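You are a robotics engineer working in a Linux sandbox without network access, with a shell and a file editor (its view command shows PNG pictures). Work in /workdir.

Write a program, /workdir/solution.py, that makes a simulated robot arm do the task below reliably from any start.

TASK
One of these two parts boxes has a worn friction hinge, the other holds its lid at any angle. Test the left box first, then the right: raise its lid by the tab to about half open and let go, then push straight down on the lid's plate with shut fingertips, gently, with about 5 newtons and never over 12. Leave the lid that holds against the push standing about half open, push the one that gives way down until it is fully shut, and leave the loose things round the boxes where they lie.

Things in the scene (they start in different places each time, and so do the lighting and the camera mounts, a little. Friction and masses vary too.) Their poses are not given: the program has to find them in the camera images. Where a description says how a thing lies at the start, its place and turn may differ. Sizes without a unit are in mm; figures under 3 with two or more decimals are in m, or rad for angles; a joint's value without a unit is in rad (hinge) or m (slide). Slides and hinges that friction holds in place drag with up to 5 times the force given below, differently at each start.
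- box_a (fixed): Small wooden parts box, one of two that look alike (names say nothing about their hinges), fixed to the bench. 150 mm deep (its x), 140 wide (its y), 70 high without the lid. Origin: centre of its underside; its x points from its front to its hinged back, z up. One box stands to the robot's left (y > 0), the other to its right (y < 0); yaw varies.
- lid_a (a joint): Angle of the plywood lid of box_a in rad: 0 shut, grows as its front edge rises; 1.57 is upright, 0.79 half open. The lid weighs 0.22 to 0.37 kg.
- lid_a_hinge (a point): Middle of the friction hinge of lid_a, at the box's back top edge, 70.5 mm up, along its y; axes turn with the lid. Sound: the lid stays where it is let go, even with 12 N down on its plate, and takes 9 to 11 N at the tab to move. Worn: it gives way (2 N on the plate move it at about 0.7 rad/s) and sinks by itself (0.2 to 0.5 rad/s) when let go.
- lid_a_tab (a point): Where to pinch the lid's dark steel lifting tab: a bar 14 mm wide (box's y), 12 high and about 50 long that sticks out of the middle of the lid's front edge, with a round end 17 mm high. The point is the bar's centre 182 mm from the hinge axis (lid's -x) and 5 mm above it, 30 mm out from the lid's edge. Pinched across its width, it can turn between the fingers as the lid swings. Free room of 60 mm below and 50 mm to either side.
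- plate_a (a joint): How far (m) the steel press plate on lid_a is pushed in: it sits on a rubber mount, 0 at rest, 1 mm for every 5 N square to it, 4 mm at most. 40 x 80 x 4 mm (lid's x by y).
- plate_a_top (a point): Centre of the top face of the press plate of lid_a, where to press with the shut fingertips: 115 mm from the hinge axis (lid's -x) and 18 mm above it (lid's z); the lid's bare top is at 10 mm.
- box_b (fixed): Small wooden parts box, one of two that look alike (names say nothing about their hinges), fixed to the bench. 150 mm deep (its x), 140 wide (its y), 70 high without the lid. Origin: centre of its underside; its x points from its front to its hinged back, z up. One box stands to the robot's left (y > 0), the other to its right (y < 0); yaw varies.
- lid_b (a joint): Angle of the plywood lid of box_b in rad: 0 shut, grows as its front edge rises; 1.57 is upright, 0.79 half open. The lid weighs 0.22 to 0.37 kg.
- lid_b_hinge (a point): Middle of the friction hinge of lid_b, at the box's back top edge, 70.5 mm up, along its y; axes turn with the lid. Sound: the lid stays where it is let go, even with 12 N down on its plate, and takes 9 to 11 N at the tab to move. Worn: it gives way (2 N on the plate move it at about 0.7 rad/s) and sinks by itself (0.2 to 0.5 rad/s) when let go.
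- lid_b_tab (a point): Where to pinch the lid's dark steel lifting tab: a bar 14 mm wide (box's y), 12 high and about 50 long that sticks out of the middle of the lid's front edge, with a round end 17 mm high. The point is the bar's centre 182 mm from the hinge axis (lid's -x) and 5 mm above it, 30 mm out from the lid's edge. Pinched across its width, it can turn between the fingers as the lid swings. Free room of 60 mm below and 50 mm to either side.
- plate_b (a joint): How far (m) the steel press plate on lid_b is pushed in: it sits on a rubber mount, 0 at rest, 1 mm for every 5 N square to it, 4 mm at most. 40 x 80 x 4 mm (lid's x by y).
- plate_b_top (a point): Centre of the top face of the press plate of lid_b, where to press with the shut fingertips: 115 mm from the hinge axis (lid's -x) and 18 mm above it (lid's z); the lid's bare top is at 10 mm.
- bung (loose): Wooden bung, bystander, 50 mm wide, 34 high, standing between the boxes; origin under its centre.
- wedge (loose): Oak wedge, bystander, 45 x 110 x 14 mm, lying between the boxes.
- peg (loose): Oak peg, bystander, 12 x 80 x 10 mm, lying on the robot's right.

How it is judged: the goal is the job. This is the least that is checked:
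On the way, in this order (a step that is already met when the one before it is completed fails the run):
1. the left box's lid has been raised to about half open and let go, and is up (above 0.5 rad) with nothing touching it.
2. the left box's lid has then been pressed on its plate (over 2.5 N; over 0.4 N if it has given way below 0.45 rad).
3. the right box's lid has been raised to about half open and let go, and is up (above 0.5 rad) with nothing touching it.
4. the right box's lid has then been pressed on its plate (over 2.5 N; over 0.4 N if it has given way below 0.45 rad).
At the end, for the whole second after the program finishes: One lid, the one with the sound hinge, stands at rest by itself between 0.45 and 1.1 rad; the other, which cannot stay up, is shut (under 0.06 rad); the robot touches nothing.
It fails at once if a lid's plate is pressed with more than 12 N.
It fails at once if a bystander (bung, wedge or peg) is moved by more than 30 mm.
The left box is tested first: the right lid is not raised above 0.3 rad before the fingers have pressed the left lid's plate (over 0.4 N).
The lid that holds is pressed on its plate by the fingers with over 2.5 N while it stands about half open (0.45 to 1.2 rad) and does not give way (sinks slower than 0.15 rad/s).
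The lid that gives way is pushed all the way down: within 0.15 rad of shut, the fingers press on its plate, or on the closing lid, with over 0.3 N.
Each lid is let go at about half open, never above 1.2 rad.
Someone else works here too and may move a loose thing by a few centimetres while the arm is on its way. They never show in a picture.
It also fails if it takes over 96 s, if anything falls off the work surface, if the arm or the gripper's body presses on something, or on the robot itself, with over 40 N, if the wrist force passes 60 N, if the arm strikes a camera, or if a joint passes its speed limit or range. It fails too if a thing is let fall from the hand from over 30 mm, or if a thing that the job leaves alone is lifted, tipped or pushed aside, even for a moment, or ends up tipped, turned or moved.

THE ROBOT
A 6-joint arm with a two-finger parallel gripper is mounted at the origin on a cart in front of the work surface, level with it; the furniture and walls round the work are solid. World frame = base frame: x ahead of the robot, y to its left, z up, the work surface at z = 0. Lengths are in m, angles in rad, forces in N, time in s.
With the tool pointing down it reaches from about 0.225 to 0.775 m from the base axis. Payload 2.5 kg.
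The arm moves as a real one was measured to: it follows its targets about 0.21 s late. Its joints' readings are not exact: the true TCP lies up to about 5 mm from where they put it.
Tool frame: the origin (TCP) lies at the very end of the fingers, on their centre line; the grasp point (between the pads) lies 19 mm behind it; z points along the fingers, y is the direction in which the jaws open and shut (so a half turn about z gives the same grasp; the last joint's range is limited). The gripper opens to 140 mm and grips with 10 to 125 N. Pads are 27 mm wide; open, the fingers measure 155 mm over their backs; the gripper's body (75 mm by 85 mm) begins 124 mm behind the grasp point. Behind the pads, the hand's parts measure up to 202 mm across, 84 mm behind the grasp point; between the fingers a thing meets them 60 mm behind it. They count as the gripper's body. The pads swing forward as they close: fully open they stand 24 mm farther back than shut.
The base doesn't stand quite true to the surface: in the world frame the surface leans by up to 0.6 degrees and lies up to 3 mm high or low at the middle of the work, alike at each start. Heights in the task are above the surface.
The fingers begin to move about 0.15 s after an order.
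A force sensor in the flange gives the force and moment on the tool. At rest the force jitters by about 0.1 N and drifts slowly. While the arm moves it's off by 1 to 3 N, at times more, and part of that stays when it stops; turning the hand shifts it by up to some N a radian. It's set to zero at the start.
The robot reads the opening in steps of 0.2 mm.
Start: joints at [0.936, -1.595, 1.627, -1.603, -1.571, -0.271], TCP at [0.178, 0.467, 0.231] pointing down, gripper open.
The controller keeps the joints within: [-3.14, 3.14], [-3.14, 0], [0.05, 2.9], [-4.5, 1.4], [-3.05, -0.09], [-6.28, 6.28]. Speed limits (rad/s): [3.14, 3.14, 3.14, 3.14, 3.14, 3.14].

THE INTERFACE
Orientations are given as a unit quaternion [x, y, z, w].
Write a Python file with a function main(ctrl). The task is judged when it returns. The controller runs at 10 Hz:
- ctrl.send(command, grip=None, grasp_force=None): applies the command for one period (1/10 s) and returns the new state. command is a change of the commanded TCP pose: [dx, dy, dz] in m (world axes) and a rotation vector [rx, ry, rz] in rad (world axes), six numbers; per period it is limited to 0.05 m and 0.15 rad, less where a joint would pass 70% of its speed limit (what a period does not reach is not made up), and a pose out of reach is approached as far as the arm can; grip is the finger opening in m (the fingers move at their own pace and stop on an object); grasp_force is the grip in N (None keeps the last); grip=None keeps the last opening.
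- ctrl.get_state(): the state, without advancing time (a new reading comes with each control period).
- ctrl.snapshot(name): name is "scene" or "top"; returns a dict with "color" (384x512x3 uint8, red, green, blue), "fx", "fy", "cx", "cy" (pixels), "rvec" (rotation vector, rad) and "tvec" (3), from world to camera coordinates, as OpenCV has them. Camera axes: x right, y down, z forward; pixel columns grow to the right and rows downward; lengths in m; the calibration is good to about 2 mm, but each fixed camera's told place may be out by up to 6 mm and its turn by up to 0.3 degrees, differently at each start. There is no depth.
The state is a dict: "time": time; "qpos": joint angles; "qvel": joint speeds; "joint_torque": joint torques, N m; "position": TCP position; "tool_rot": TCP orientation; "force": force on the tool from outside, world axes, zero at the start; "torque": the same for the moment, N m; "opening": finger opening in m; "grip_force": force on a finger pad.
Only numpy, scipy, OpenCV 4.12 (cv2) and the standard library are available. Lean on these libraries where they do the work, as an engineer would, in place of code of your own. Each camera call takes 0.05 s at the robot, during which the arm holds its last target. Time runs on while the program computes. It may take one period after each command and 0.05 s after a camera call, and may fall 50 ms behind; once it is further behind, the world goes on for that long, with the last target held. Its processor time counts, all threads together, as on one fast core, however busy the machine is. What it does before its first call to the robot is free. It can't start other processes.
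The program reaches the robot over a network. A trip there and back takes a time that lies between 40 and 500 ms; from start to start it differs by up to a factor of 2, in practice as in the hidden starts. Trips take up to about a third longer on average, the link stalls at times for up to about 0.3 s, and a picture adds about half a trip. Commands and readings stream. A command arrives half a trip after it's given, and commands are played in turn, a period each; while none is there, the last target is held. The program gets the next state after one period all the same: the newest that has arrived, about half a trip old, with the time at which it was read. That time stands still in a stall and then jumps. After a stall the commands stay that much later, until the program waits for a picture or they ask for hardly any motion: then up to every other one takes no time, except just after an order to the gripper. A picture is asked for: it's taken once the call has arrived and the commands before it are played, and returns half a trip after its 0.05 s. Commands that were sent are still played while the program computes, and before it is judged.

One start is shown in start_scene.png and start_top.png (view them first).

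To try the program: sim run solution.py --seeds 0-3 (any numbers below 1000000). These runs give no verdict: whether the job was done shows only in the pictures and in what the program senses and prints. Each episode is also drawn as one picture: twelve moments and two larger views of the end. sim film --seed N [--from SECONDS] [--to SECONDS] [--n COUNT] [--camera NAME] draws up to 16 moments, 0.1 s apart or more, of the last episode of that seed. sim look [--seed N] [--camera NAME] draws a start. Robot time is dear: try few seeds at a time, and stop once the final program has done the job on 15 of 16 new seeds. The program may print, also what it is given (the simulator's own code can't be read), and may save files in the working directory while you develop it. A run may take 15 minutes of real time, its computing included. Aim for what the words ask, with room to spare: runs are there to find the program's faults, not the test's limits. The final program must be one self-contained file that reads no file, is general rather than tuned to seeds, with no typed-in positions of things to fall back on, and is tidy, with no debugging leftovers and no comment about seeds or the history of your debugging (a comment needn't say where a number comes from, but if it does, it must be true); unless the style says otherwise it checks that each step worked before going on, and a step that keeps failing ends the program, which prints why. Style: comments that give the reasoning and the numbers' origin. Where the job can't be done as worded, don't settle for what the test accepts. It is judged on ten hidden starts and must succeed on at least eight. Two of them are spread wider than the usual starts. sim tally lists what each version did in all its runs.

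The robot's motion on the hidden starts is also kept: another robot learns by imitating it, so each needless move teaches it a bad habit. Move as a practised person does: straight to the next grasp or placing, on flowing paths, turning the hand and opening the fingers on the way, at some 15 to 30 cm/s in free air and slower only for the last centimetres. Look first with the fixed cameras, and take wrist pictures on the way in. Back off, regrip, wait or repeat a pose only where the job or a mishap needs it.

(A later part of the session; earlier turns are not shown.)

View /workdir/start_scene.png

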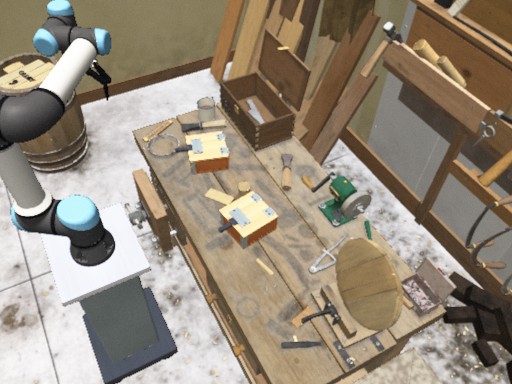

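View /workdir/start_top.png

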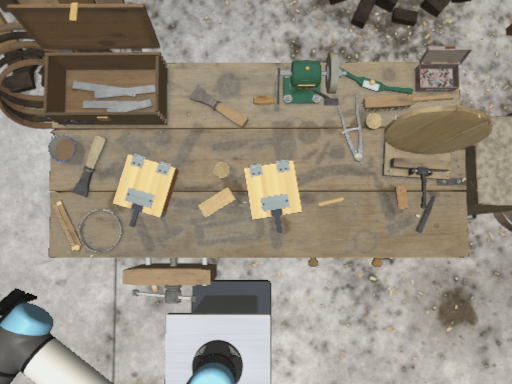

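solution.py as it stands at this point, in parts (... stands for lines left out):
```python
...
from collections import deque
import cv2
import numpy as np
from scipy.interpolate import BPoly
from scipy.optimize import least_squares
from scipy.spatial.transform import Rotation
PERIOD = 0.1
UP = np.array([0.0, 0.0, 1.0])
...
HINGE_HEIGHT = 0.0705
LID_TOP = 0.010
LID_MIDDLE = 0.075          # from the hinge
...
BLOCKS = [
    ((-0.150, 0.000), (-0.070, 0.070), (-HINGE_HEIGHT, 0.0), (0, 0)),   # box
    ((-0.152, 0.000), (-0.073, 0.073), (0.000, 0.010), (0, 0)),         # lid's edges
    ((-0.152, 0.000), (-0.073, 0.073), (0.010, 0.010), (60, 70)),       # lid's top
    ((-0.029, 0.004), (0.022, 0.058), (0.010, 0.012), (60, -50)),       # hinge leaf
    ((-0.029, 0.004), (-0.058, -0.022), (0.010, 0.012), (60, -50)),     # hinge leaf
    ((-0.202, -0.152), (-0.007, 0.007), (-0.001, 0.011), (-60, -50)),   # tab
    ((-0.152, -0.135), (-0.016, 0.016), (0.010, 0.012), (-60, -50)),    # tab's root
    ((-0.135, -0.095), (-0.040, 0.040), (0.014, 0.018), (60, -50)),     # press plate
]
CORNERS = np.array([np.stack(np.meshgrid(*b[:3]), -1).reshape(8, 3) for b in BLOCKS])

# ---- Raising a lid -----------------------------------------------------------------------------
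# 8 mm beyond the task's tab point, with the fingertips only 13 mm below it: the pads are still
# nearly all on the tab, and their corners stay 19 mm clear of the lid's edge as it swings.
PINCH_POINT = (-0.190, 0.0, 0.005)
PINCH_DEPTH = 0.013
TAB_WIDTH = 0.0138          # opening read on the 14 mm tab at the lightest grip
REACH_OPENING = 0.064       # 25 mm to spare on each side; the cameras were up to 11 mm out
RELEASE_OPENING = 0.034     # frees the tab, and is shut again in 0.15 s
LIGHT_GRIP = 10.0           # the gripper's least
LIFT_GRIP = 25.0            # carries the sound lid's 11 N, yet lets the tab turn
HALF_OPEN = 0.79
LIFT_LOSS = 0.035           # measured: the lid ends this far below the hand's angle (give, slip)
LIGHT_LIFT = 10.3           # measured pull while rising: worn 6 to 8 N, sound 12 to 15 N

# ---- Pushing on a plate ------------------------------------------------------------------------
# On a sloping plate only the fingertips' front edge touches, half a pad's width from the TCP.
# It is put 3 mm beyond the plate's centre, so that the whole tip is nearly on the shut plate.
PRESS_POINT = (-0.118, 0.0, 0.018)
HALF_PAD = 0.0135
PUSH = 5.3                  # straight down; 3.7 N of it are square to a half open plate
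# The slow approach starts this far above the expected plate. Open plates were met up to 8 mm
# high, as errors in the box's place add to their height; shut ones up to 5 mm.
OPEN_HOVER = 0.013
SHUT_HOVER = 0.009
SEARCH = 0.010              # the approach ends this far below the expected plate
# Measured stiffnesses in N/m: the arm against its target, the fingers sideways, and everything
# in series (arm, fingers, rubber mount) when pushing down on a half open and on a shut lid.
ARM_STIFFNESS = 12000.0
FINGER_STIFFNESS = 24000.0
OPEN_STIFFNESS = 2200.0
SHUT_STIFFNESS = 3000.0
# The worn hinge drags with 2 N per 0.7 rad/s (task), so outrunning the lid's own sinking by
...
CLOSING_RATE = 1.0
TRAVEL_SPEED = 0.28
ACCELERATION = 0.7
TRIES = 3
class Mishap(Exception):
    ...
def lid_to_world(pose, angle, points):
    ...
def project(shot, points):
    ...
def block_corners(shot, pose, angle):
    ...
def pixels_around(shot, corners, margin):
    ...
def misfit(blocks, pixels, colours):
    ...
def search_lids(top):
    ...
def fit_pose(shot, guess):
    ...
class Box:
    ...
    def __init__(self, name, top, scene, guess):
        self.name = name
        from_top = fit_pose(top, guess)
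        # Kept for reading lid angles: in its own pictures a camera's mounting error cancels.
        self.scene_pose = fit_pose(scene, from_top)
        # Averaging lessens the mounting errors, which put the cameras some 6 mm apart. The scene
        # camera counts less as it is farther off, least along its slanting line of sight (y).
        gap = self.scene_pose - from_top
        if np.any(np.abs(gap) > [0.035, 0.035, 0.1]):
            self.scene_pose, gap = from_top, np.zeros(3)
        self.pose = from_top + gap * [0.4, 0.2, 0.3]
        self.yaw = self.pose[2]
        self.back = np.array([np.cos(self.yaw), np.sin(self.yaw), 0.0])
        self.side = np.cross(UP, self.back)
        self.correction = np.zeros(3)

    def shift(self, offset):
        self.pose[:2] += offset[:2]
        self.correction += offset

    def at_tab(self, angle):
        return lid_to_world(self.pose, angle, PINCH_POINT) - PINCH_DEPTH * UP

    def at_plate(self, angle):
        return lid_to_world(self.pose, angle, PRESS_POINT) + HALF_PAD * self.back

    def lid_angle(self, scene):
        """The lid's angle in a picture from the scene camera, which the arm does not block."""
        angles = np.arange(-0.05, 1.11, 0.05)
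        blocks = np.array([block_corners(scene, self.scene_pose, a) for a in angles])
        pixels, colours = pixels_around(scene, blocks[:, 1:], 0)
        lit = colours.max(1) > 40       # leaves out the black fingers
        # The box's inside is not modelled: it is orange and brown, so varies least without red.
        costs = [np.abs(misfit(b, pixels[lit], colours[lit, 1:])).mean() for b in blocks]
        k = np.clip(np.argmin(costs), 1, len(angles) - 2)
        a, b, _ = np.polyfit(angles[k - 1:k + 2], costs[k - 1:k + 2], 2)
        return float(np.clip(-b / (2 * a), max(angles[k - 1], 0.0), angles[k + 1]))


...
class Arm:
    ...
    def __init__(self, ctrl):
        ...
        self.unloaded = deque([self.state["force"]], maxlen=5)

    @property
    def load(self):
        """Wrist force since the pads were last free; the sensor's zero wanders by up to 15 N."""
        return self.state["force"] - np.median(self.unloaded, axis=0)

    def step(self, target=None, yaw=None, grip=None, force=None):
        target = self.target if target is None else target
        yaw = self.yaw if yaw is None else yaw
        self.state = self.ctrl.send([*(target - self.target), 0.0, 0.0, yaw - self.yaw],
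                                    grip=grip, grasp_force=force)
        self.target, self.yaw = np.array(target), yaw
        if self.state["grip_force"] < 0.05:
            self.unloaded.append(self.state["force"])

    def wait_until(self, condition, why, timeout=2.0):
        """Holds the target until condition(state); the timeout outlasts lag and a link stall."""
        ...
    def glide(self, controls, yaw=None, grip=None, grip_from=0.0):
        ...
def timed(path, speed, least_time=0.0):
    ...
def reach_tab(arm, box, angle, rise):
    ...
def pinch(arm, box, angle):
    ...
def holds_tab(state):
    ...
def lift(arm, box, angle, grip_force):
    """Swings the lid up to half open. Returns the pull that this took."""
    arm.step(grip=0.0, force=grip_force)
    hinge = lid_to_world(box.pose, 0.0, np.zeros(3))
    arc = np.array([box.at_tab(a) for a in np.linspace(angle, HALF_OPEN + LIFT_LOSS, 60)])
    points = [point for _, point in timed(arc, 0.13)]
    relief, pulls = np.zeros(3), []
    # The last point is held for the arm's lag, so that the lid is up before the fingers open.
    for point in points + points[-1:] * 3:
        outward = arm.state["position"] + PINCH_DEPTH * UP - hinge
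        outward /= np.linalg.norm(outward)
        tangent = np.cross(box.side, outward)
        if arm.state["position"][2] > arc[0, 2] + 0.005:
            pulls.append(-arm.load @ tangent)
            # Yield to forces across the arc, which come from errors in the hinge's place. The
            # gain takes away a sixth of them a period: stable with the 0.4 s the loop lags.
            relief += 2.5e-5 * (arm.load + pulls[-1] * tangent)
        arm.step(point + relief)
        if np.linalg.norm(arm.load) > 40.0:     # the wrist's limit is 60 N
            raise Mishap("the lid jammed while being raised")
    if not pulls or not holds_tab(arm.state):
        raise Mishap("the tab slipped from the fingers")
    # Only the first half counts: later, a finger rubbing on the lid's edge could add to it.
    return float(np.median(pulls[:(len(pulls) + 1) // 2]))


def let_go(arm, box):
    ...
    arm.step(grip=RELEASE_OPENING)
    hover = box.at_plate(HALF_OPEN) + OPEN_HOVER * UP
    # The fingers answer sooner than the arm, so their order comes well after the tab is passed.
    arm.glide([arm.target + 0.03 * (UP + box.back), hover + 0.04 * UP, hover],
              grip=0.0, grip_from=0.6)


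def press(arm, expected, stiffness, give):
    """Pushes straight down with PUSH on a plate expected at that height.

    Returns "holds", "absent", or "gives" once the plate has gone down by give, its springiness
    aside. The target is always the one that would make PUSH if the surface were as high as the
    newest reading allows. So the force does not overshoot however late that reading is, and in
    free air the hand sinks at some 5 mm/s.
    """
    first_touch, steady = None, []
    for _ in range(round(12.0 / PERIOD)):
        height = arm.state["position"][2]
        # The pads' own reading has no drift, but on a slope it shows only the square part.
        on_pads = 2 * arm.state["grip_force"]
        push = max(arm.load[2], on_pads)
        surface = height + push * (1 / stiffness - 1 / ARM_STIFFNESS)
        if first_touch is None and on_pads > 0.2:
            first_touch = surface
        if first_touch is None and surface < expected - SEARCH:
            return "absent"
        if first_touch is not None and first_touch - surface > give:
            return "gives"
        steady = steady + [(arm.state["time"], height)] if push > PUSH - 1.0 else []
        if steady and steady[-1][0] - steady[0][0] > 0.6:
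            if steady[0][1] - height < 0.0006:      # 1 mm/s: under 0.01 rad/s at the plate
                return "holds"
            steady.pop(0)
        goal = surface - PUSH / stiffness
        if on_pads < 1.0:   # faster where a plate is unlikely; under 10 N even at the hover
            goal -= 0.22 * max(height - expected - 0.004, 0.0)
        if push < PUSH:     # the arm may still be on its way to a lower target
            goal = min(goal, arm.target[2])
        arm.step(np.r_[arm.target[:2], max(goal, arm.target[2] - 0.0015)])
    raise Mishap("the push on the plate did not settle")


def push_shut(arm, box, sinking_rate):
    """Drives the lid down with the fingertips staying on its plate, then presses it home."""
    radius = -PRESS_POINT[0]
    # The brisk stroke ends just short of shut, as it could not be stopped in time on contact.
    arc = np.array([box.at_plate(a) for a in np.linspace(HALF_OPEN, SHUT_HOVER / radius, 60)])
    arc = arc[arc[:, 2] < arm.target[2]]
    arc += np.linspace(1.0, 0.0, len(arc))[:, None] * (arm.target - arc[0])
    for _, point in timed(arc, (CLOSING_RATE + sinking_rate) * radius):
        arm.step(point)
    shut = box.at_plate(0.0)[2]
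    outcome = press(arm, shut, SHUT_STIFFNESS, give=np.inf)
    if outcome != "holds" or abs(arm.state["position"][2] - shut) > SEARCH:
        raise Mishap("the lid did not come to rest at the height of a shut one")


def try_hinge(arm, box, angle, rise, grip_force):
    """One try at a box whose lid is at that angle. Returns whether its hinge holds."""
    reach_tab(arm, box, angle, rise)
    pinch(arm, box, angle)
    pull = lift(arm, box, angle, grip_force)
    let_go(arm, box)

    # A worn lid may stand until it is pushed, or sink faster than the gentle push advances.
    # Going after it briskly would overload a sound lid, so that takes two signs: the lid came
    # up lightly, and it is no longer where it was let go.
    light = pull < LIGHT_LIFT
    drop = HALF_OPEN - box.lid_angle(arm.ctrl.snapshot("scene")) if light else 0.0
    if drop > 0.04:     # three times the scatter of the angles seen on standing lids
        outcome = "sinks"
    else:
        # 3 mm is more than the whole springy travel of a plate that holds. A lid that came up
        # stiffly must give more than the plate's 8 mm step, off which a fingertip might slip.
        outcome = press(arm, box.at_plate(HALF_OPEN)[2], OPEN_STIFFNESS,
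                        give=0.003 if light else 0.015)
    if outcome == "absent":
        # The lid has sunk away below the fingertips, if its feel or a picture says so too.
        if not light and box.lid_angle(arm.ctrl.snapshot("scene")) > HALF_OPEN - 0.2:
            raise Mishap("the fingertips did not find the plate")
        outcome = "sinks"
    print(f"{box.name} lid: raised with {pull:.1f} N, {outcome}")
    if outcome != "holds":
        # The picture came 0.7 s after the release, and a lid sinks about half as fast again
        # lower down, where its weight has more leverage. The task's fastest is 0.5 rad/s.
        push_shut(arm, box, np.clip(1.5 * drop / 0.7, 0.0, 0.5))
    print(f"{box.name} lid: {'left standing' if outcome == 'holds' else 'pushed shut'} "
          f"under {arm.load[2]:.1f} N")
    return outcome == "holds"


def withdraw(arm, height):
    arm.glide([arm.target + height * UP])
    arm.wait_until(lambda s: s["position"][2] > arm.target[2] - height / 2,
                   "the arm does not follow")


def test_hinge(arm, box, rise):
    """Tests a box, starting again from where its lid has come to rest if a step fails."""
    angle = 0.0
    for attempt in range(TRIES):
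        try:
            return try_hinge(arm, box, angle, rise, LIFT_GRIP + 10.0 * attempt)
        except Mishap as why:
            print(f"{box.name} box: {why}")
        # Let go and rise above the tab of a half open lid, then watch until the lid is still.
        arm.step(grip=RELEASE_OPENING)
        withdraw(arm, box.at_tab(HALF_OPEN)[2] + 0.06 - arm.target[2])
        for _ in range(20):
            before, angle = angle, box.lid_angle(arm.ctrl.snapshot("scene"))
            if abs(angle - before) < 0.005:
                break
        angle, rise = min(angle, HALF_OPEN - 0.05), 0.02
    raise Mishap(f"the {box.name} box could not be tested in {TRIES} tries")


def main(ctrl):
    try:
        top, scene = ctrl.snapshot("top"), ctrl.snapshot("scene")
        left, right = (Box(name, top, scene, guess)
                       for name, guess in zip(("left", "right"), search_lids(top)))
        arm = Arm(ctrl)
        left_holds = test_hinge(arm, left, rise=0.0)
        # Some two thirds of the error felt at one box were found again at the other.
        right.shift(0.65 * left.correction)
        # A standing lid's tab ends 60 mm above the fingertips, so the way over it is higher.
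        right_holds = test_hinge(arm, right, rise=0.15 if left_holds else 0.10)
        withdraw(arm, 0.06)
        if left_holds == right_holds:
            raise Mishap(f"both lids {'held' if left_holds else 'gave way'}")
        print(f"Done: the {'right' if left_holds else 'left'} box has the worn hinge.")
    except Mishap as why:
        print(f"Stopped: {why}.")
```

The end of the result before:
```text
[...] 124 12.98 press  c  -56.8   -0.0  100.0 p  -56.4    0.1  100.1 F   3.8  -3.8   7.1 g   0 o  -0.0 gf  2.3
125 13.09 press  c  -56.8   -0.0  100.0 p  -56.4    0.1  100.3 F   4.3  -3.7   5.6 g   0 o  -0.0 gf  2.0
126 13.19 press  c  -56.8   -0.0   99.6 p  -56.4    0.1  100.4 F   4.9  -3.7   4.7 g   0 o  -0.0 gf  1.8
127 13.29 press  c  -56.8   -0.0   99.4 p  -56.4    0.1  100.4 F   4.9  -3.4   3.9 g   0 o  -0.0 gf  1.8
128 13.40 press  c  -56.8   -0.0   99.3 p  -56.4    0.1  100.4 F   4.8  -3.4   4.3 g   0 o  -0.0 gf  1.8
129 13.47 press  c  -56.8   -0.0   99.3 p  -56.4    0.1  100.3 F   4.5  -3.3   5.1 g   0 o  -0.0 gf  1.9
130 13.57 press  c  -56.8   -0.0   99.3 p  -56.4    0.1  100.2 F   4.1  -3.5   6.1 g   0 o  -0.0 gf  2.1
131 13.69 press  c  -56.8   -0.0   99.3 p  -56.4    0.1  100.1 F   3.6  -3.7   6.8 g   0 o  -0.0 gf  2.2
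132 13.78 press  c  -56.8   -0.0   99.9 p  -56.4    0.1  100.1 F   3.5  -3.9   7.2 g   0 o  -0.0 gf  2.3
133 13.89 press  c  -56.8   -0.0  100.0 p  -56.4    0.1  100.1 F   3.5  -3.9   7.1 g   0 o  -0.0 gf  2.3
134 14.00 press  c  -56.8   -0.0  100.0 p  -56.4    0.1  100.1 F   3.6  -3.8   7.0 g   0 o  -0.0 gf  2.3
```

```bash
cd /workdir; python3 - <<'E'
s=open('solution.py').read()
def rep(a,b):
    global s
    assert s.count(a)==1,a
    s=s.replace(a,b)
def between(a,b,new):
    global s
    i=s.index(a);j=s.index(b,i);s=s[:i]+new+s[j:]
rep('''
# ---- Raising a lid''','''# Measured mean offset from where the cameras put a box to where the arm meets it. It takes in
# the bench's level and the arm's joint errors; what is left scatters by about 3.5 mm.
CAMERA_TO_ARM = np.array([0.0, -0.0045, 0.002])

# ---- Raising a lid''')
between("# 8 mm beyond the task's tab","PINCH_DEPTH",'''# 6 mm beyond the task's tab point, with the fingertips only 13 mm below it: the pads are still
# all on the tab, and their corners stay 17 mm clear of the lid's edge as it swings.
PINCH_POINT = (-0.188, 0.0, 0.005)
''')
rep("the cameras were up to 11 mm out","the cameras were up to 11 mm out")
between("# It is put 3 mm beyond","HALF_PAD =",'''# It aims 1 mm below the plate's centre: the upper rim, stiffer than the face, is the worse miss.
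PRESS_POINT = (-0.114, 0.0, 0.018)
''')
between("# The slow approach starts","# Measured stiff",'''# The slow approach starts this far above the expected plate. An open plate needs more room,
# as its slope turns an error in the box's place into as much error in height.
OPEN_HOVER = 0.012
SHUT_HOVER = 0.007
SEARCH = 0.010              # the approach ends this far below the expected plate
''')
between("    def at_tab(self","    def lid_angle",'''    def point(self, angle, on_lid):
        return lid_to_world(self.pose, angle, on_lid) + CAMERA_TO_ARM

    def at_tab(self, angle):
        return self.point(angle, PINCH_POINT) - PINCH_DEPTH * UP

    def at_plate(self, angle):
        return self.point(angle, PRESS_POINT) + HALF_PAD * self.back

''')
rep("hinge = lid_to_world(box.pose, 0.0, np.zeros(3))","hinge = box.point(0.0, np.zeros(3))")
between("def press(arm","def push_shut",'''def press(arm, expected, stiffness, give=np.inf, search=SEARCH):
    """Pushes straight down with PUSH on a plate expected at that height.

    Returns "holds"; "gives" once the plate has gone down by give, its springiness aside; or
    "absent" if nothing is touched down to search below the expected height.

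    The target is the one that would make PUSH if the surface were as high as the newest reading
    allows. So a late reading only slows the hand, which sinks at some 5 mm/s in free air.
    """
    first_touch, steady = None, []
    for _ in range(round(12.0 / PERIOD)):
        height = arm.state["position"][2]
        # The pads' own reading has no drift, but on a slope it shows only the square part.
        on_pads = 2 * arm.state["grip_force"]
        push = max(arm.load[2], on_pads)
        surface = height + push * (1 / stiffness - 1 / ARM_STIFFNESS)
        if first_touch is None and on_pads > 0.1:
            first_touch = surface
        if first_touch is None and height < expected - search:
            return "absent"
        if first_touch is not None and first_touch - surface > give:
            return "gives"

        steady = steady + [(arm.state["time"], height)] if push > PUSH - 1.3 else []
        if steady and steady[-1][0] - steady[0][0] > 0.6:
            if steady[0][1] - height < 0.0006:      # 1 mm/s: about 0.01 rad/s of the lid
                return "holds"
            steady.pop(0)

        # Near PUSH the target stays put: a sticking fingertip is stiffer than a sliding one,
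        # and correcting both ways through the lag would make the force swing.
        goal = arm.target[2]
        if push < PUSH - 0.7:
            # Faster where a plate is unlikely; one met right at the hover would get under 10 N.
            haste = 0.22 * max(height - expected - 0.004, 0.0) if on_pads < 1.0 else 0.0
            goal = np.clip(surface - PUSH / stiffness - haste, goal - 0.0015, goal)
        elif push > PUSH + 2.5:
            goal = max(goal, height - PUSH / ARM_STIFFNESS)
        arm.step(np.r_[arm.target[:2], goal])
    raise Mishap("the push on the plate did not settle")


''')
rep("press(arm, shut, SHUT_STIFFNESS, give=np.inf)","press(arm, shut, SHUT_STIFFNESS)")
between("def try_hinge","def withdraw",'''def push_test(arm, box, angle, light):
    """Pushes on a lid let go at that angle. Returns what it does, and how fast it sinks.

    A worn lid may stand until it is pushed, or sink faster than the gentle push advances.
    Going after it briskly would overload a sound lid, so that always takes two of three signs:
    it came up lightly, a picture shows it lower, the fingertips find it giving or gone.
    """
    def look():
        return box.lid_angle(arm.ctrl.snapshot("scene"))

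    plate = box.at_plate(angle)[2]
    if not light:
        # It must give well over the plate's 8 mm step, off which a fingertip might have slipped.
        outcome = press(arm, plate, OPEN_STIFFNESS, give=0.015)
        if outcome == "absent" and look() > angle - 0.2:
            raise Mishap("the fingertips did not find the plate")
        return outcome, 0.0

    # The first picture comes 0.7 s after the release. Standing lids are seen within 0.03 rad of
    # their angle, and within 0.005 rad of an earlier picture, which shows up slow sinking too.
    first, since = look(), arm.state["time"]
    if angle - first > 0.04:
        return "sinks", (angle - first) / 0.7
    # 3 mm is more than the whole springy travel of a plate that holds.
    outcome = press(arm, plate, OPEN_STIFFNESS, give=0.003, search=-OPEN_HOVER / 2)
    if outcome == "absent":
        drop = first - look()
        if drop > 0.02:
            return "sinks", drop / (arm.state["time"] - since)
        outcome = press(arm, plate, OPEN_STIFFNESS, give=0.003)
    return outcome, 0.0


def try_hinge(arm, box, angle, rise, grip_force):
    """One try at a box whose lid is at that angle. Returns whether its hinge holds."""
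    if angle < HALF_OPEN - 0.15:
        reach_tab(arm, box, angle, rise)
        pinch(arm, box, angle)
        pull = lift(arm, box, angle, grip_force)
        let_go(arm, box)
        print(f"{box.name} lid: raised with {pull:.1f} N")
        angle, light = HALF_OPEN, pull < LIGHT_LIFT
    else:       # an earlier try has left it half open, so only the push is repeated
        hover = box.at_plate(angle) + OPEN_HOVER * UP
        arm.glide([np.r_[hover[:2], arm.target[2]], hover], grip=0.0)
        light = False

    outcome, rate = push_test(arm, box, angle, light)
    if outcome == "holds":
        print(f"{box.name} lid: holds against {arm.load[2]:.1f} N")
        return True
    # Lower down, where its weight has more leverage, a lid sinks about half as fast again.
    # The task's fastest is 0.5 rad/s.
    push_shut(arm, box, min(1.5 * rate, 0.5))
    print(f"{box.name} lid: {'gives way' if outcome == 'gives' else 'sinks'}, "
          f"pushed shut with {arm.load[2]:.1f} N")
    return False


''')
between("def test_hinge","def main",'''def test_hinge(arm, box, rise):
    """Tests a box, starting again from where its lid has come to rest if a step fails."""
    angle = 0.0
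    for attempt in range(TRIES):
        try:
            return try_hinge(arm, box, angle, rise, LIFT_GRIP + 10.0 * attempt)
        except Mishap as why:
            print(f"{box.name} box: {why}")
        # Let go of whatever is held and rise above the tab of a half open lid. Shut fingertips
        # stay shut: opening them would scrape the plate.
        if arm.state["opening"] > 0.005:
            arm.step(grip=RELEASE_OPENING)
        withdraw(arm, box.at_tab(HALF_OPEN)[2] + 0.06 - arm.target[2])
        angle, rise = np.inf, 0.02
        for _ in range(20):     # watch until the lid is still
            before, angle = angle, box.lid_angle(arm.ctrl.snapshot("scene"))
            if abs(angle - before) < 0.005:
                break
    raise Mishap(f"the {box.name} box could not be tested in {TRIES} tries")


''')
rep('''        # Some two thirds of the error felt at one box were found again at the other.
        right.shift(0.65 * left.correction)''','''        # Measured: some 60% of the error felt at one box is found again at the other.
        right.shift(0.6 * left.correction)''')
rep('''    arc = arc[arc[:, 2] < arm.target[2]]
''','''    arc = arc[arc[:, 2] < arm.target[2]]        # joined from wherever the push has got to
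''')
open('solution.py','w').write(s)
E
cat solution.py tail.py > dev.py; sim run dev.py --seeds 4,9,14,15
cat > inj2.py <<'E'
_pt=push_test;_seen=set()
def push_test(arm,box,angle,light):
    r=_pt(arm,box,angle,light)
    if box.name in _seen: print('   retry at',angle); return r
    _seen.add(box.name); raise Mishap('injected')
E
cat solution.py tail.py inj2.py > dev.py; sim run dev.py --seeds 2
```

```text
seed 4: ran (21.67 s, 0.14 s of it while the program computed)
  peaks (forces smoothed over 0.04 s; joint_speed as a share of its limit): {'wrist_N': 18.08, 'joint_speed': 0.3}
  printed:
       corr [-0.5 -0.9  0. ] t 3.6
    left lid: raised with 12.8 N
       press holds touch 4.9 end 3.2 pad max 4.3 wrist max 6.2 dur 2.7
    left lid: holds against 6.1 N
       corr [-0. -2.  0.] t 12.1
    right lid: raised with 6.5 N
       press holds touch -1.5 end -2.1 pad max 6.0 wrist max 6.8 dur 3.5
       sweep rate 0.27 [0.0, 0.0, 0.0, 0.0, 0.0, 0.0, 0.0, 0.0, 3.4, 3.3, 2.0, 0.3, 0.0, 0.0]
    right lid: sinks, pushed shut with 6.2 N
    Done: the right box has the worn hinge.
seed 9: ran (21.99 s, 0.13 s of it while the program computed)
  peaks (forces smoothed over 0.04 s; joint_speed as a share of its limit): {'wrist_N': 15.24, 'joint_speed': 0.2}
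  printed:
       corr [ 0.5 -1.   0. ] t 3.6
    left lid: raised with 7.1 N
       press holds touch 1.2 end 0.7 pad max 5.7 wrist max 6.4 dur 2.7
       sweep rate 0.10 [0.0, 0.0, 0.0, 0.0, 0.0, 4.3, 4.9, 5.1, 5.1, 4.7, 3.3, 0.5, 0.0, 0.0]
    left lid: sinks, pushed shut with 5.7 N
       corr [ 0.2 -0.2  0. ] t 12.8
    right lid: raised with 13.5 N
       press holds touch -4.7 end -6.3 pad max 3.7 wrist max 5.3 dur 4.3
    right lid: holds against 5.2 N
    Done: the left box has the worn hinge.
seed 14: ran (23.08 s, 0.13 s of it while the program computed)
  peaks (forces smoothed over 0.04 s; joint_speed as a share of its limit): {'wrist_N': 20.36, 'joint_speed': 0.21}
  printed:
       corr [ 3.4 -5.2  0. ] t 3.5
    left lid: raised with 7.3 N
       press absent touch nan end 5.4 pad max 0.0 wrist max 0.6 dur 1.1
       press holds touch 1.7 end 1.0 pad max 6.3 wrist max 6.9 dur 2.5
       sweep rate 0.12 [0.0, 0.0, 0.0, 0.0, 0.0, 0.0, 4.4, 4.5, 4.1, 3.3, 1.7, 0.1, 0.0, 0.0]
    left lid: sinks, pushed shut with 6.3 N
       corr [ 1.7 -2.6  0. ] t 13.8
    right lid: raised with 13.9 N
       press holds touch -3.1 end -4.9 pad max 4.1 wrist max 6.0 dur 4.4
    right lid: holds against 6.0 N
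    Done: the left box has the worn hinge.
seed 15: ran (25.94 s, 0.12 s of it while the program computed)
  peaks (forces smoothed over 0.04 s; joint_speed as a share of its limit): {'wrist_N': 31.17, 'joint_speed': 0.22}
  printed:
       corr [-1.8 -2.7  0. ] t 3.7
    left lid: raised with 13.5 N
       press holds touch 0.1 end -1.6 pad max 3.6 wrist max 5.7 dur 3.8
    left lid: holds against 5.4 N
       corr [-0.5 -0.3  0. ] t 13.3
    right lid: raised with 7.2 N
       press absent touch nan end 5.6 pad max 0.0 wrist max 0.7 dur 1.1
       press gives touch -2.0 end -5.2 pad max 0.3 wrist max 0.7 dur 1.8
       press holds touch -2.2 end -2.9 pad max 6.0 wrist max 6.5 dur 3.5
       sweep rate 0.00 [0.3, 0.3, 1.4, 2.9, 3.9, 4.3, 4.1, 3.6, 3.1, 2.8, 1.6, 0.4, 0.0, 0.0]
    right lid: gives way, pushed shut with 5.7 N
    Done: the right box has the worn hinge.
seed 4 drawn, picture: /workdir/pics/film_50_4.png
seed 9 drawn, picture: /workdir/pics/film_50_9.png
seed 14 drawn, picture: /workdir/pics/film_50_14.png
seed 15 drawn, picture: /workdir/pics/film_50_15.png
4 run
seed 2: ran (39.95 s, 0.13 s of it while the program computed)
  peaks (forces smoothed over 0.04 s; joint_speed as a share of its limit): {'wrist_N': 26.21, 'joint_speed': 0.21}
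  printed:
       corr [-1.3 -5.2  0. ] t 3.7
    left lid: raised with 13.4 N
       press holds touch -1.0 end -2.7 pad max 3.7 wrist max 5.4 dur 3.5
    left box: injected
       press holds touch -2.0 end -3.7 pad max 3.7 wrist max 5.5 dur 3.6
       retry at 0.795940482949162
    left lid: holds against 5.5 N
       corr [-0.9 -3.4  0. ] t 18.6
    right lid: raised with 7.2 N
       press absent touch nan end 5.8 pad max 0.0 wrist max 0.6 dur 1.0
       press gives touch -3.7 end -6.8 pad max 0.3 wrist max 0.6 dur 2.1
    right box: injected
       press gives touch -9.5 end -20.8 pad max 0.2 wrist max 1.1 dur 6.9
       retry at 0.7753635852203249
       press holds touch -1.8 end -2.7 pad max 6.2 wrist max 7.0 dur 3.5
       sweep rate 0.00 [0.0, 0.1, 1.2, 2.7, 3.5, 3.7, 3.6, 3.1, 2.4, 0.5, 0.0, 0.0]
    right lid: gives way, pushed shut with 6.4 N
    Done: the right box has the worn hinge.
seed 2 drawn, picture: /workdir/pics/film_51_2.png
1 run
```

```bash
cd /workdir; python3 - <<'E'
s=open('solution.py').read()
def rep(a,b):
    global s
    assert s.count(a)==1,a
    s=s.replace(a,b)
rep('''CAMERA_TO_ARM = np.array([0.0, -0.0045, 0.002])
''','''CAMERA_TO_ARM = np.array([0.0, -0.0045, 0.0025])
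BENCH_LEAN = 0.008          # rise per metre to the left, from the heights felt on shut plates
''')
rep("on_lid) + CAMERA_TO_ARM\n","on_lid) + self.offset\n")
rep('''        self.correction = np.zeros(3)
''','''        self.offset = CAMERA_TO_ARM + BENCH_LEAN * self.pose[1] * UP
        self.correction = np.zeros(3)       # sum of the shifts found by touch
''')
rep("SEARCH = 0.010 ","SEARCH = 0.014 ")
rep('''    if outcome != "holds" or abs(arm.state["position"][2] - shut) > SEARCH:
''','''    # 6 mm at the plate is a lid 0.05 rad ajar.
    if outcome != "holds" or arm.state["position"][2] > shut + 0.006:
''')
rep('''maxlen=5)
''','''maxlen=5)
        self.hardest_push = 0.0
''')
rep('''            self.unloaded.append(self.state["force"])
''','''            self.unloaded.append(self.state["force"])
        elif self.state["opening"] < 0.005:
            self.hardest_push = max(self.hardest_push, self.push)
''')
rep('''    def step(self, target''','''    @property
    def on_pads(self):
        """Force on the shut fingertips. It has no drift, but shows only the square-on part."""
        return 2 * self.state["grip_force"]

    @property
    def push(self):
        return max(self.load[2], self.on_pads)

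    def step(self, target''')
rep('''        height = arm.state["position"][2]
        # The pads' own reading has no drift, but on a slope it shows only the square part.
        on_pads = 2 * arm.state["grip_force"]
        push = max(arm.load[2], on_pads)
''','''        height, push, on_pads = arm.state["position"][2], arm.push, arm.on_pads
''')
s=s.replace("{arm.load[2]:.1f}","{arm.push:.1f}")
rep('''box has the worn hinge.")''','''box has the worn hinge. "
              f"The hardest push was {arm.hardest_push:.1f} N.")''')
open('solution.py','w').write(s)
E
awk 'length>100' solution.py; sed -n '18,85p;165,520p' solution.py; sim run solution.py --seeds 100-107
```

```text

PERIOD = 0.1
UP = np.array([0.0, 0.0, 1.0])

# ---- The boxes ---------------------------------------------------------------------------------
HINGE_HEIGHT = 0.0705
LID_TOP = 0.010
LID_MIDDLE = 0.075          # from the hinge
# Blocks (x, y and z ranges in the lid frame), each hiding those before it. Sizes are from the
# task where it gives them; the others were measured in rectified pictures from the top camera.
# The last entry is the block's rough (brightness, yellowness) against the bench, for the search.
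BLOCKS = [
    ((-0.150, 0.000), (-0.070, 0.070), (-HINGE_HEIGHT, 0.0), (0, 0)),   # box
    ((-0.152, 0.000), (-0.073, 0.073), (0.000, 0.010), (0, 0)),         # lid's edges
    ((-0.152, 0.000), (-0.073, 0.073), (0.010, 0.010), (60, 70)),       # lid's top
    ((-0.029, 0.004), (0.022, 0.058), (0.010, 0.012), (60, -50)),       # hinge leaf
    ((-0.029, 0.004), (-0.058, -0.022), (0.010, 0.012), (60, -50)),     # hinge leaf
    ((-0.202, -0.152), (-0.007, 0.007), (-0.001, 0.011), (-60, -50)),   # tab
    ((-0.152, -0.135), (-0.016, 0.016), (0.010, 0.012), (-60, -50)),    # tab's root
    ((-0.135, -0.095), (-0.040, 0.040), (0.014, 0.018), (60, -50)),     # press plate
]
CORNERS = np.array([np.stack(np.meshgrid(*b[:3]), -1).reshape(8, 3) for b in BLOCKS])
# Measured mean offset from where the cameras put a box to where the arm meets it. It takes in
# the bench's level and the arm's joint errors; what is left scatters by about 3.5 mm.
CAMERA_TO_ARM = np.array([0.0, -0.0045, 0.0025])
BENCH_LEAN = 0.008          # rise per metre to the left, from the heights felt on shut plates

# ---- Raising a lid -----------------------------------------------------------------------------
# 6 mm beyond the task's tab point, with the fingertips only 13 mm below it: the pads are still
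# all on the tab, and their corners stay 17 mm clear of the lid's edge as it swings.
PINCH_POINT = (-0.188, 0.0, 0.005)
PINCH_DEPTH = 0.013
TAB_WIDTH = 0.0138          # opening read on the 14 mm tab at the lightest grip
REACH_OPENING = 0.064       # 25 mm to spare on each side; the cameras were up to 11 mm out
RELEASE_OPENING = 0.034     # frees the tab, and is shut again in 0.15 s
LIGHT_GRIP = 10.0           # the gripper's least
LIFT_GRIP = 25.0            # carries the sound lid's 11 N, yet lets the tab turn
HALF_OPEN = 0.79
LIFT_LOSS = 0.035           # measured: the lid ends this far below the hand's angle (give, slip)
LIGHT_LIFT = 10.3           # measured pull while rising: worn 6 to 8 N, sound 12 to 15 N

# ---- Pushing on a plate ------------------------------------------------------------------------
# On a sloping plate only the fingertips' front edge touches, half a pad's width from the TCP.
# It aims 1 mm below the plate's centre: the upper rim, stiffer than the face, is the worse miss.
PRESS_POINT = (-0.114, 0.0, 0.018)
HALF_PAD = 0.0135
PUSH = 5.3                  # straight down; 3.7 N of it are square to a half open plate
# The slow approach starts this far above the expected plate. An open plate needs more room,
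# as its slope turns an error in the box's place into as much error in height.
OPEN_HOVER = 0.012
SHUT_HOVER = 0.007
SEARCH = 0.014              # the approach ends this far below the expected plate
# Measured stiffnesses in N/m: the arm against its target, the fingers sideways, and everything
# in series (arm, fingers, rubber mount) when pushing down on a half open and on a shut lid.
ARM_STIFFNESS = 12000.0
FINGER_STIFFNESS = 24000.0
OPEN_STIFFNESS = 2200.0
SHUT_STIFFNESS = 3000.0
# The worn hinge drags with 2 N per 0.7 rad/s (task), so outrunning the lid's own sinking by
# 1 rad/s takes 3 N, or up to some 5 N where dry friction holds the lid up.
CLOSING_RATE = 1.0

TRAVEL_SPEED = 0.28
ACCELERATION = 0.7
TRIES = 3


class Mishap(Exception):
        # No other lid can have its middle within 100 mm (25 cells) of this one's.
        scores[:, max(i - 25, 0):i + 26, max(j - 25, 0):j + 26] = -1.0
    return sorted(poses, key=lambda pose: -pose[1])


def fit_pose(shot, guess):
    """The pose of a shut box as this camera sees it."""
    pixels, colours = pixels_around(shot, block_corners(shot, guess, 0.0), 4)
    return least_squares(lambda pose: misfit(block_corners(shot, pose, 0.0), pixels, colours),
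                         guess, x_scale=[0.003, 0.003, 0.04], xtol=1e-4, ftol=1e-4, max_nfev=20).x


class Box:
    """Where a box stands, and where the TCP must be to work on it."""

    def __init__(self, name, top, scene, guess):
        self.name = name
        from_top = fit_pose(top, guess)
        # Kept for reading lid angles: in its own pictures a camera's mounting error cancels.
        self.scene_pose = fit_pose(scene, from_top)
        # Averaging lessens the mounting errors, which put the cameras some 6 mm apart. The scene
        # camera counts less as it is farther off, least along its slanting line of sight (y).
        gap = self.scene_pose - from_top
        if np.any(np.abs(gap) > [0.035, 0.035, 0.1]):
            self.scene_pose, gap = from_top, np.zeros(3)
        self.pose = from_top + gap * [0.4, 0.2, 0.3]
        self.yaw = self.pose[2]
        self.back = np.array([np.cos(self.yaw), np.sin(self.yaw), 0.0])
        self.side = np.cross(UP, self.back)
        self.offset = CAMERA_TO_ARM + BENCH_LEAN * self.pose[1] * UP
        self.correction = np.zeros(3)       # sum of the shifts found by touch

    def shift(self, offset):
        self.pose[:2] += offset[:2]
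        self.correction += offset

    def point(self, angle, on_lid):
        return lid_to_world(self.pose, angle, on_lid) + self.offset

    def at_tab(self, angle):
        return self.point(angle, PINCH_POINT) - PINCH_DEPTH * UP

    def at_plate(self, angle):
        return self.point(angle, PRESS_POINT) + HALF_PAD * self.back

    def lid_angle(self, scene):
        """The lid's angle in a picture from the scene camera, which the arm does not block."""
        angles = np.arange(-0.05, 1.11, 0.05)
        blocks = np.array([block_corners(scene, self.scene_pose, a) for a in angles])
        pixels, colours = pixels_around(scene, blocks[:, 1:], 0)
        lit = colours.max(1) > 40       # leaves out the black fingers
        # The box's inside is not modelled: it is orange and brown, so varies least without red.
        costs = [np.abs(misfit(b, pixels[lit], colours[lit, 1:])).mean() for b in blocks]
        k = np.clip(np.argmin(costs), 1, len(angles) - 2)
        a, b, _ = np.polyfit(angles[k - 1:k + 2], costs[k - 1:k + 2], 2)
        return float(np.clip(-b / (2 * a), max(angles[k - 1], 0.0), angles[k + 1]))


# ================================================================================================
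# Moving
# ================================================================================================
class Arm:
    """The commanded pose of the downward tool, and the newest readings."""

    def __init__(self, ctrl):
        self.ctrl = ctrl
        self.state = ctrl.get_state()
        self.target = np.array(self.state["position"])
        tool_x = Rotation.from_quat(self.state["tool_rot"]).apply([1.0, 0.0, 0.0])
        self.yaw = np.arctan2(tool_x[1], tool_x[0])
        self.unloaded = deque([self.state["force"]], maxlen=5)
        self.hardest_push = 0.0

    @property
    def load(self):
        """Wrist force since the pads were last free; the sensor's zero wanders by up to 15 N."""
        return self.state["force"] - np.median(self.unloaded, axis=0)

    @property
    def on_pads(self):
        """Force on the shut fingertips. It has no drift, but shows only the square-on part."""
        return 2 * self.state["grip_force"]

    @property
    def push(self):
        return max(self.load[2], self.on_pads)

    def step(self, target=None, yaw=None, grip=None, force=None):
        target = self.target if target is None else target
        yaw = self.yaw if yaw is None else yaw
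        self.state = self.ctrl.send([*(target - self.target), 0.0, 0.0, yaw - self.yaw],
                                    grip=grip, grasp_force=force)
        self.target, self.yaw = np.array(target), yaw
        if self.state["grip_force"] < 0.05:
            self.unloaded.append(self.state["force"])
        elif self.state["opening"] < 0.005:
            self.hardest_push = max(self.hardest_push, self.push)

    def wait_until(self, condition, why, timeout=2.0):
        """Holds the target until condition(state); the timeout outlasts lag and a link stall."""
        for _ in range(round(timeout / PERIOD)):
            if condition(self.state):
                return
            self.step()
        raise Mishap(why)

    def glide(self, controls, yaw=None, grip=None, grip_from=0.0):
        """Follows the Bezier curve through free air that these control points give.

        The hand has turned to yaw by 80% of the way. The fingers get their order at the share
        grip_from of the way.
        """
        path = BPoly(np.array([self.target, *controls])[:, None], [0, 1])(np.linspace(0, 1, 100))
        start_yaw = self.yaw
        turn = 0.0 if yaw is None else yaw - start_yaw
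        # Turning at 1.2 rad/s at most stays under the controller's 0.15 rad a period.
        for share, point in timed(path, TRAVEL_SPEED, abs(turn) / 0.8 / 1.2):
            self.step(point, start_yaw + turn * min(share / 0.8, 1.0),
                      grip if share >= grip_from else None)


def timed(path, speed, least_time=0.0):
    """(share of the way, point) for each period, speeding up and braking evenly along a path.

    The speed is lowered if the whole way at that speed would take less than least_time.
    """
    along = np.r_[0.0, np.cumsum(np.linalg.norm(np.diff(path, axis=0), axis=1))]
    length = along[-1]
    speed = length / max(length / speed, least_time)
    middles = (along[1:] + along[:-1]) / 2
    speeds = np.minimum(speed, np.sqrt(2 * ACCELERATION * np.minimum(middles, length - middles)))
    times = np.r_[0.0, np.cumsum(np.diff(along) / speeds)]
    for t in np.linspace(0.0, times[-1], int(np.ceil(times[-1] / PERIOD)) + 1)[1:]:
        yield (np.interp(t, times, along) / length,
               np.array([np.interp(t, times, axis) for axis in path.T]))


# ================================================================================================
# The job
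# ================================================================================================
def reach_tab(arm, box, angle, rise):
    """One curve to the tab, ending straight down; it first climbs by rise, to leave a lid."""
    tab = box.at_tab(angle)
    controls = [tab + 0.16 * UP, tab + 0.08 * UP, tab]
    if rise:
        crest = arm.target + rise * UP
        controls = [crest, np.r_[tab[:2], crest[2] + 0.04], tab + 0.08 * UP, tab]
    arm.glide(controls, box.yaw, REACH_OPENING, grip_from=0.35)
    # The arm lags more than the fingers do; a period's head start lets it arrive first.
    arm.step()


def pinch(arm, box, angle):
    """Closes lightly on the tab and centres the hand on it, which corrects the box's place."""
    arm.step(grip=0.0, force=LIGHT_GRIP)
    arm.wait_until(lambda s: s["grip_force"] > 0.6 * LIGHT_GRIP, "the fingers missed the tab")
    # Off centre, one finger meets the tab first. The side force tells which; the tab's middle
    # is away by half the surplus opening, plus what arm and finger have given.
    side_force = arm.load @ box.side
    surplus = max(arm.state["opening"] - TAB_WIDTH, 0.0)
    box.shift(box.side * ((arm.state["position"] - box.at_tab(angle)) @ box.side
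                          + np.sign(side_force) * surplus / 2 + side_force / FINGER_STIFFNESS))
    arm.step(box.at_tab(angle))
    # A firm grip off centre would wrench the lid sideways, so both pads must be on first.
    arm.wait_until(holds_tab, "the fingers did not close on the tab")


def holds_tab(state):
    return abs(state["opening"] - TAB_WIDTH) < 0.003 and state["grip_force"] > 0.6 * LIGHT_GRIP


def lift(arm, box, angle, grip_force):
    """Swings the lid up to half open. Returns the pull that this took."""
    arm.step(grip=0.0, force=grip_force)
    hinge = box.point(0.0, np.zeros(3))
    arc = np.array([box.at_tab(a) for a in np.linspace(angle, HALF_OPEN + LIFT_LOSS, 60)])
    points = [point for _, point in timed(arc, 0.13)]
    relief, pulls = np.zeros(3), []
    # The last point is held for the arm's lag, so that the lid is up before the fingers open.
    for point in points + points[-1:] * 3:
        outward = arm.state["position"] + PINCH_DEPTH * UP - hinge
        outward /= np.linalg.norm(outward)
        tangent = np.cross(box.side, outward)
        if arm.state["position"][2] > arc[0, 2] + 0.005:
            pulls.append(-arm.load @ tangent)
            # Yield to forces across the arc, which come from errors in the hinge's place. The
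            # gain takes away a sixth of them a period: stable with the 0.4 s the loop lags.
            relief += 2.5e-5 * (arm.load + pulls[-1] * tangent)
        arm.step(point + relief)
        if np.linalg.norm(arm.load) > 40.0:     # the wrist's limit is 60 N
            raise Mishap("the lid jammed while being raised")
    if not pulls or not holds_tab(arm.state):
        raise Mishap("the tab slipped from the fingers")
    # Only the first half counts: later, a finger rubbing on the lid's edge could add to it.
    return float(np.median(pulls[:(len(pulls) + 1) // 2]))


def let_go(arm, box):
    """Releases the tab and hops over its root to above the plate, shutting the fingers."""
    arm.step(grip=RELEASE_OPENING)
    hover = box.at_plate(HALF_OPEN) + OPEN_HOVER * UP
    # The fingers answer sooner than the arm, so their order comes well after the tab is passed.
    arm.glide([arm.target + 0.03 * (UP + box.back), hover + 0.04 * UP, hover],
              grip=0.0, grip_from=0.6)


def press(arm, expected, stiffness, give=np.inf, search=SEARCH):
    """Pushes straight down with PUSH on a plate expected at that height.

    Returns "holds"; "gives" once the plate has gone down by give, its springiness aside; or
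    "absent" if nothing is touched down to search below the expected height.

    The target is the one that would make PUSH if the surface were as high as the newest reading
    allows. So a late reading only slows the hand, which sinks at some 5 mm/s in free air.
    """
    first_touch, steady = None, []
    for _ in range(round(12.0 / PERIOD)):
        height, push, on_pads = arm.state["position"][2], arm.push, arm.on_pads
        surface = height + push * (1 / stiffness - 1 / ARM_STIFFNESS)
        if first_touch is None and on_pads > 0.1:
            first_touch = surface
        if first_touch is None and height < expected - search:
            return "absent"
        if first_touch is not None and first_touch - surface > give:
            return "gives"

        steady = steady + [(arm.state["time"], height)] if push > PUSH - 1.3 else []
        if steady and steady[-1][0] - steady[0][0] > 0.6:
            if steady[0][1] - height < 0.0006:      # 1 mm/s: about 0.01 rad/s of the lid
                return "holds"
            steady.pop(0)

        # Near PUSH the target stays put: a sticking fingertip is stiffer than a sliding one,
        # and correcting both ways through the lag would make the force swing.
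        goal = arm.target[2]
        if push < PUSH - 0.7:
            # Faster where a plate is unlikely; one met right at the hover would get under 10 N.
            haste = 0.22 * max(height - expected - 0.004, 0.0) if on_pads < 1.0 else 0.0
            goal = np.clip(surface - PUSH / stiffness - haste, goal - 0.0015, goal)
        elif push > PUSH + 2.5:
            goal = max(goal, height - PUSH / ARM_STIFFNESS)
        arm.step(np.r_[arm.target[:2], goal])
    raise Mishap("the push on the plate did not settle")


def push_shut(arm, box, sinking_rate):
    """Drives the lid down with the fingertips staying on its plate, then presses it home."""
    radius = -PRESS_POINT[0]
    # The brisk stroke ends just short of shut, as it could not be stopped in time on contact.
    arc = np.array([box.at_plate(a) for a in np.linspace(HALF_OPEN, SHUT_HOVER / radius, 60)])
    arc = arc[arc[:, 2] < arm.target[2]]        # joined from wherever the push has got to
    arc += np.linspace(1.0, 0.0, len(arc))[:, None] * (arm.target - arc[0])
    for _, point in timed(arc, (CLOSING_RATE + sinking_rate) * radius):
        arm.step(point)
    shut = box.at_plate(0.0)[2]
    outcome = press(arm, shut, SHUT_STIFFNESS)
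    # 6 mm at the plate is a lid 0.05 rad ajar.
    if outcome != "holds" or arm.state["position"][2] > shut + 0.006:
        raise Mishap("the lid did not come to rest at the height of a shut one")


def push_test(arm, box, angle, light):
    """Pushes on a lid let go at that angle. Returns what it does, and how fast it sinks.

    A worn lid may stand until it is pushed, or sink faster than the gentle push advances.
    Going after it briskly would overload a sound lid, so that always takes two of three signs:
    it came up lightly, a picture shows it lower, the fingertips find it giving or gone.
    """
    def look():
        return box.lid_angle(arm.ctrl.snapshot("scene"))

    plate = box.at_plate(angle)[2]
    if not light:
        # It must give well over the plate's 8 mm step, off which a fingertip might have slipped.
        outcome = press(arm, plate, OPEN_STIFFNESS, give=0.015)
        if outcome == "absent" and look() > angle - 0.2:
            raise Mishap("the fingertips did not find the plate")
        return outcome, 0.0

    # The first picture comes 0.7 s after the release. Standing lids are seen within 0.03 rad of
    # their angle, and within 0.005 rad of an earlier picture, which shows up slow sinking too.
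    first, since = look(), arm.state["time"]
    if angle - first > 0.04:
        return "sinks", (angle - first) / 0.7
    # 3 mm is more than the whole springy travel of a plate that holds.
    outcome = press(arm, plate, OPEN_STIFFNESS, give=0.003, search=-OPEN_HOVER / 2)
    if outcome == "absent":
        drop = first - look()
        if drop > 0.02:
            return "sinks", drop / (arm.state["time"] - since)
        outcome = press(arm, plate, OPEN_STIFFNESS, give=0.003)
    return outcome, 0.0


def try_hinge(arm, box, angle, rise, grip_force):
    """One try at a box whose lid is at that angle. Returns whether its hinge holds."""
    if angle < HALF_OPEN - 0.15:
        reach_tab(arm, box, angle, rise)
        pinch(arm, box, angle)
        pull = lift(arm, box, angle, grip_force)
        let_go(arm, box)
        print(f"{box.name} lid: raised with {pull:.1f} N")
        angle, light = HALF_OPEN, pull < LIGHT_LIFT
    else:       # an earlier try has left it half open, so only the push is repeated
        hover = box.at_plate(angle) + OPEN_HOVER * UP
        arm.glide([np.r_[hover[:2], arm.target[2]], hover], grip=0.0)
        light = False

    outcome, rate = push_test(arm, box, angle, light)
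    if outcome == "holds":
        print(f"{box.name} lid: holds against {arm.push:.1f} N")
        return True
    # Lower down, where its weight has more leverage, a lid sinks about half as fast again.
    # The task's fastest is 0.5 rad/s.
    push_shut(arm, box, min(1.5 * rate, 0.5))
    print(f"{box.name} lid: {'gives way' if outcome == 'gives' else 'sinks'}, "
          f"pushed shut with {arm.push:.1f} N")
    return False


def withdraw(arm, height):
    arm.glide([arm.target + height * UP])
    arm.wait_until(lambda s: s["position"][2] > arm.target[2] - height / 2,
                   "the arm does not follow")


def test_hinge(arm, box, rise):
    """Tests a box, starting again from where its lid has come to rest if a step fails."""
    angle = 0.0
    for attempt in range(TRIES):
        try:
            return try_hinge(arm, box, angle, rise, LIFT_GRIP + 10.0 * attempt)
        except Mishap as why:
            print(f"{box.name} box: {why}")
        # Let go of whatever is held and rise above the tab of a half open lid. Shut fingertips
        # stay shut: opening them would scrape the plate.
        if arm.state["opening"] > 0.005:
            arm.step(grip=RELEASE_OPENING)
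        withdraw(arm, box.at_tab(HALF_OPEN)[2] + 0.06 - arm.target[2])
        angle, rise = np.inf, 0.02
        for _ in range(20):     # watch until the lid is still
            before, angle = angle, box.lid_angle(arm.ctrl.snapshot("scene"))
            if abs(angle - before) < 0.005:
                break
    raise Mishap(f"the {box.name} box could not be tested in {TRIES} tries")


def main(ctrl):
    try:
        top, scene = ctrl.snapshot("top"), ctrl.snapshot("scene")
        left, right = (Box(name, top, scene, guess)
                       for name, guess in zip(("left", "right"), search_lids(top)))
        arm = Arm(ctrl)
        left_holds = test_hinge(arm, left, rise=0.0)
        # Measured: some 60% of the error felt at one box is found again at the other.
        right.shift(0.6 * left.correction)
seed 100: ran (26.37 s, 0.13 s of it while the program computed)
  peaks (forces smoothed over 0.04 s; joint_speed as a share of its limit): {'wrist_N': 26.3, 'joint_speed': 0.24}
  printed:
    left lid: raised with 13.6 N
    left lid: holds against 5.4 N
    right lid: raised with 7.6 N
    right lid: gives way, pushed shut with 6.0 N
    Done: the right box has the worn hinge. The hardest push was 7.0 N.
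seed 101: ran (24.46 s, 0.13 s of it while the program computed)
  peaks (forces smoothed over 0.04 s; joint_speed as a share of its limit): {'wrist_N': 23.49, 'joint_speed': 0.2}
  printed:
    left lid: raised with 7.6 N
    left lid: gives way, pushed shut with 6.3 N
    right lid: raised with 13.6 N
    right lid: holds against 5.3 N
    Done: the left box has the worn hinge. The hardest push was 6.4 N.
seed 102: ran (22.86 s, 0.15 s of it while the program computed)
  peaks (forces smoothed over 0.04 s; joint_speed as a share of its limit): {'wrist_N': 28.36, 'joint_speed': 0.22}
  printed:
    left lid: raised with 13.3 N
    left lid: holds against 5.4 N
    right lid: raised with 6.5 N
    right lid: sinks, pushed shut with 6.3 N
    Done: the right box has the worn hinge. The hardest push was 6.3 N.
seed 103: ran (22.88 s, 0.18 s of it while the program computed)
  peaks (forces smoothed over 0.04 s; joint_speed as a share of its limit): {'wrist_N': 25.23, 'joint_speed': 0.2}
  printed:
    left lid: raised with 6.6 N
    left lid: sinks, pushed shut with 6.0 N
    right lid: raised with 13.0 N
    right lid: holds against 5.6 N
    Done: the left box has the worn hinge. The hardest push was 6.2 N.
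seed 104: ran (20.95 s, 0.12 s of it while the program computed)
  peaks (forces smoothed over 0.04 s; joint_speed as a share of its limit): {'wrist_N': 21.34, 'joint_speed': 0.22}
  printed:
    left lid: raised with 12.8 N
    left lid: holds against 5.5 N
    right lid: raised with 5.8 N
    right lid: sinks, pushed shut with 6.6 N
    Done: the right box has the worn hinge. The hardest push was 6.6 N.
seed 105: ran (24.43 s, 0.13 s of it while the program computed)
  peaks (forces smoothed over 0.04 s; joint_speed as a share of its limit): {'wrist_N': 26.29, 'joint_speed': 0.22}
  printed:
    left lid: raised with 13.5 N
    left lid: holds against 5.2 N
    right lid: raised with 6.2 N
    right lid: sinks, pushed shut with 6.4 N
    Done: the right box has the worn hinge. The hardest push was 6.6 N.
seed 106: ran (21.03 s, 0.12 s of it while the program computed)
  peaks (forces smoothed over 0.04 s; joint_speed as a share of its limit): {'wrist_N': 30.13, 'joint_speed': 0.29}
  printed:
    left lid: raised with 6.8 N
    left lid: sinks, pushed shut with 6.1 N
    right lid: raised with 12.6 N
    right lid: holds against 5.1 N
    Done: the left box has the worn hinge. The hardest push was 6.4 N.
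seed 107: ran (23.41 s, 0.13 s of it while the program computed)
  peaks (forces smoothed over 0.04 s; joint_speed as a share of its limit): {'wrist_N': 37.48, 'joint_speed': 0.23}
  printed:
    left lid: raised with 13.2 N
    left lid: holds against 5.5 N
    right lid: raised with 6.4 N
    right lid: sinks, pushed shut with 6.4 N
    Done: the right box has the worn hinge. The hardest push was 6.4 N.
seed 100 drawn, picture: /workdir/pics/film_59_100.png
seed 101 drawn, picture: /workdir/pics/film_59_101.png
seed 102 drawn, picture: /workdir/pics/film_59_102.png
seed 103 drawn, picture: /workdir/pics/film_59_103.png
seed 104 drawn, picture: /workdir/pics/film_59_104.png
seed 105 drawn, picture: /workdir/pics/film_59_105.png
seed 106 drawn, picture: /workdir/pics/film_59_106.png
seed 107 drawn, picture: /workdir/pics/film_59_107.png
8 run
```

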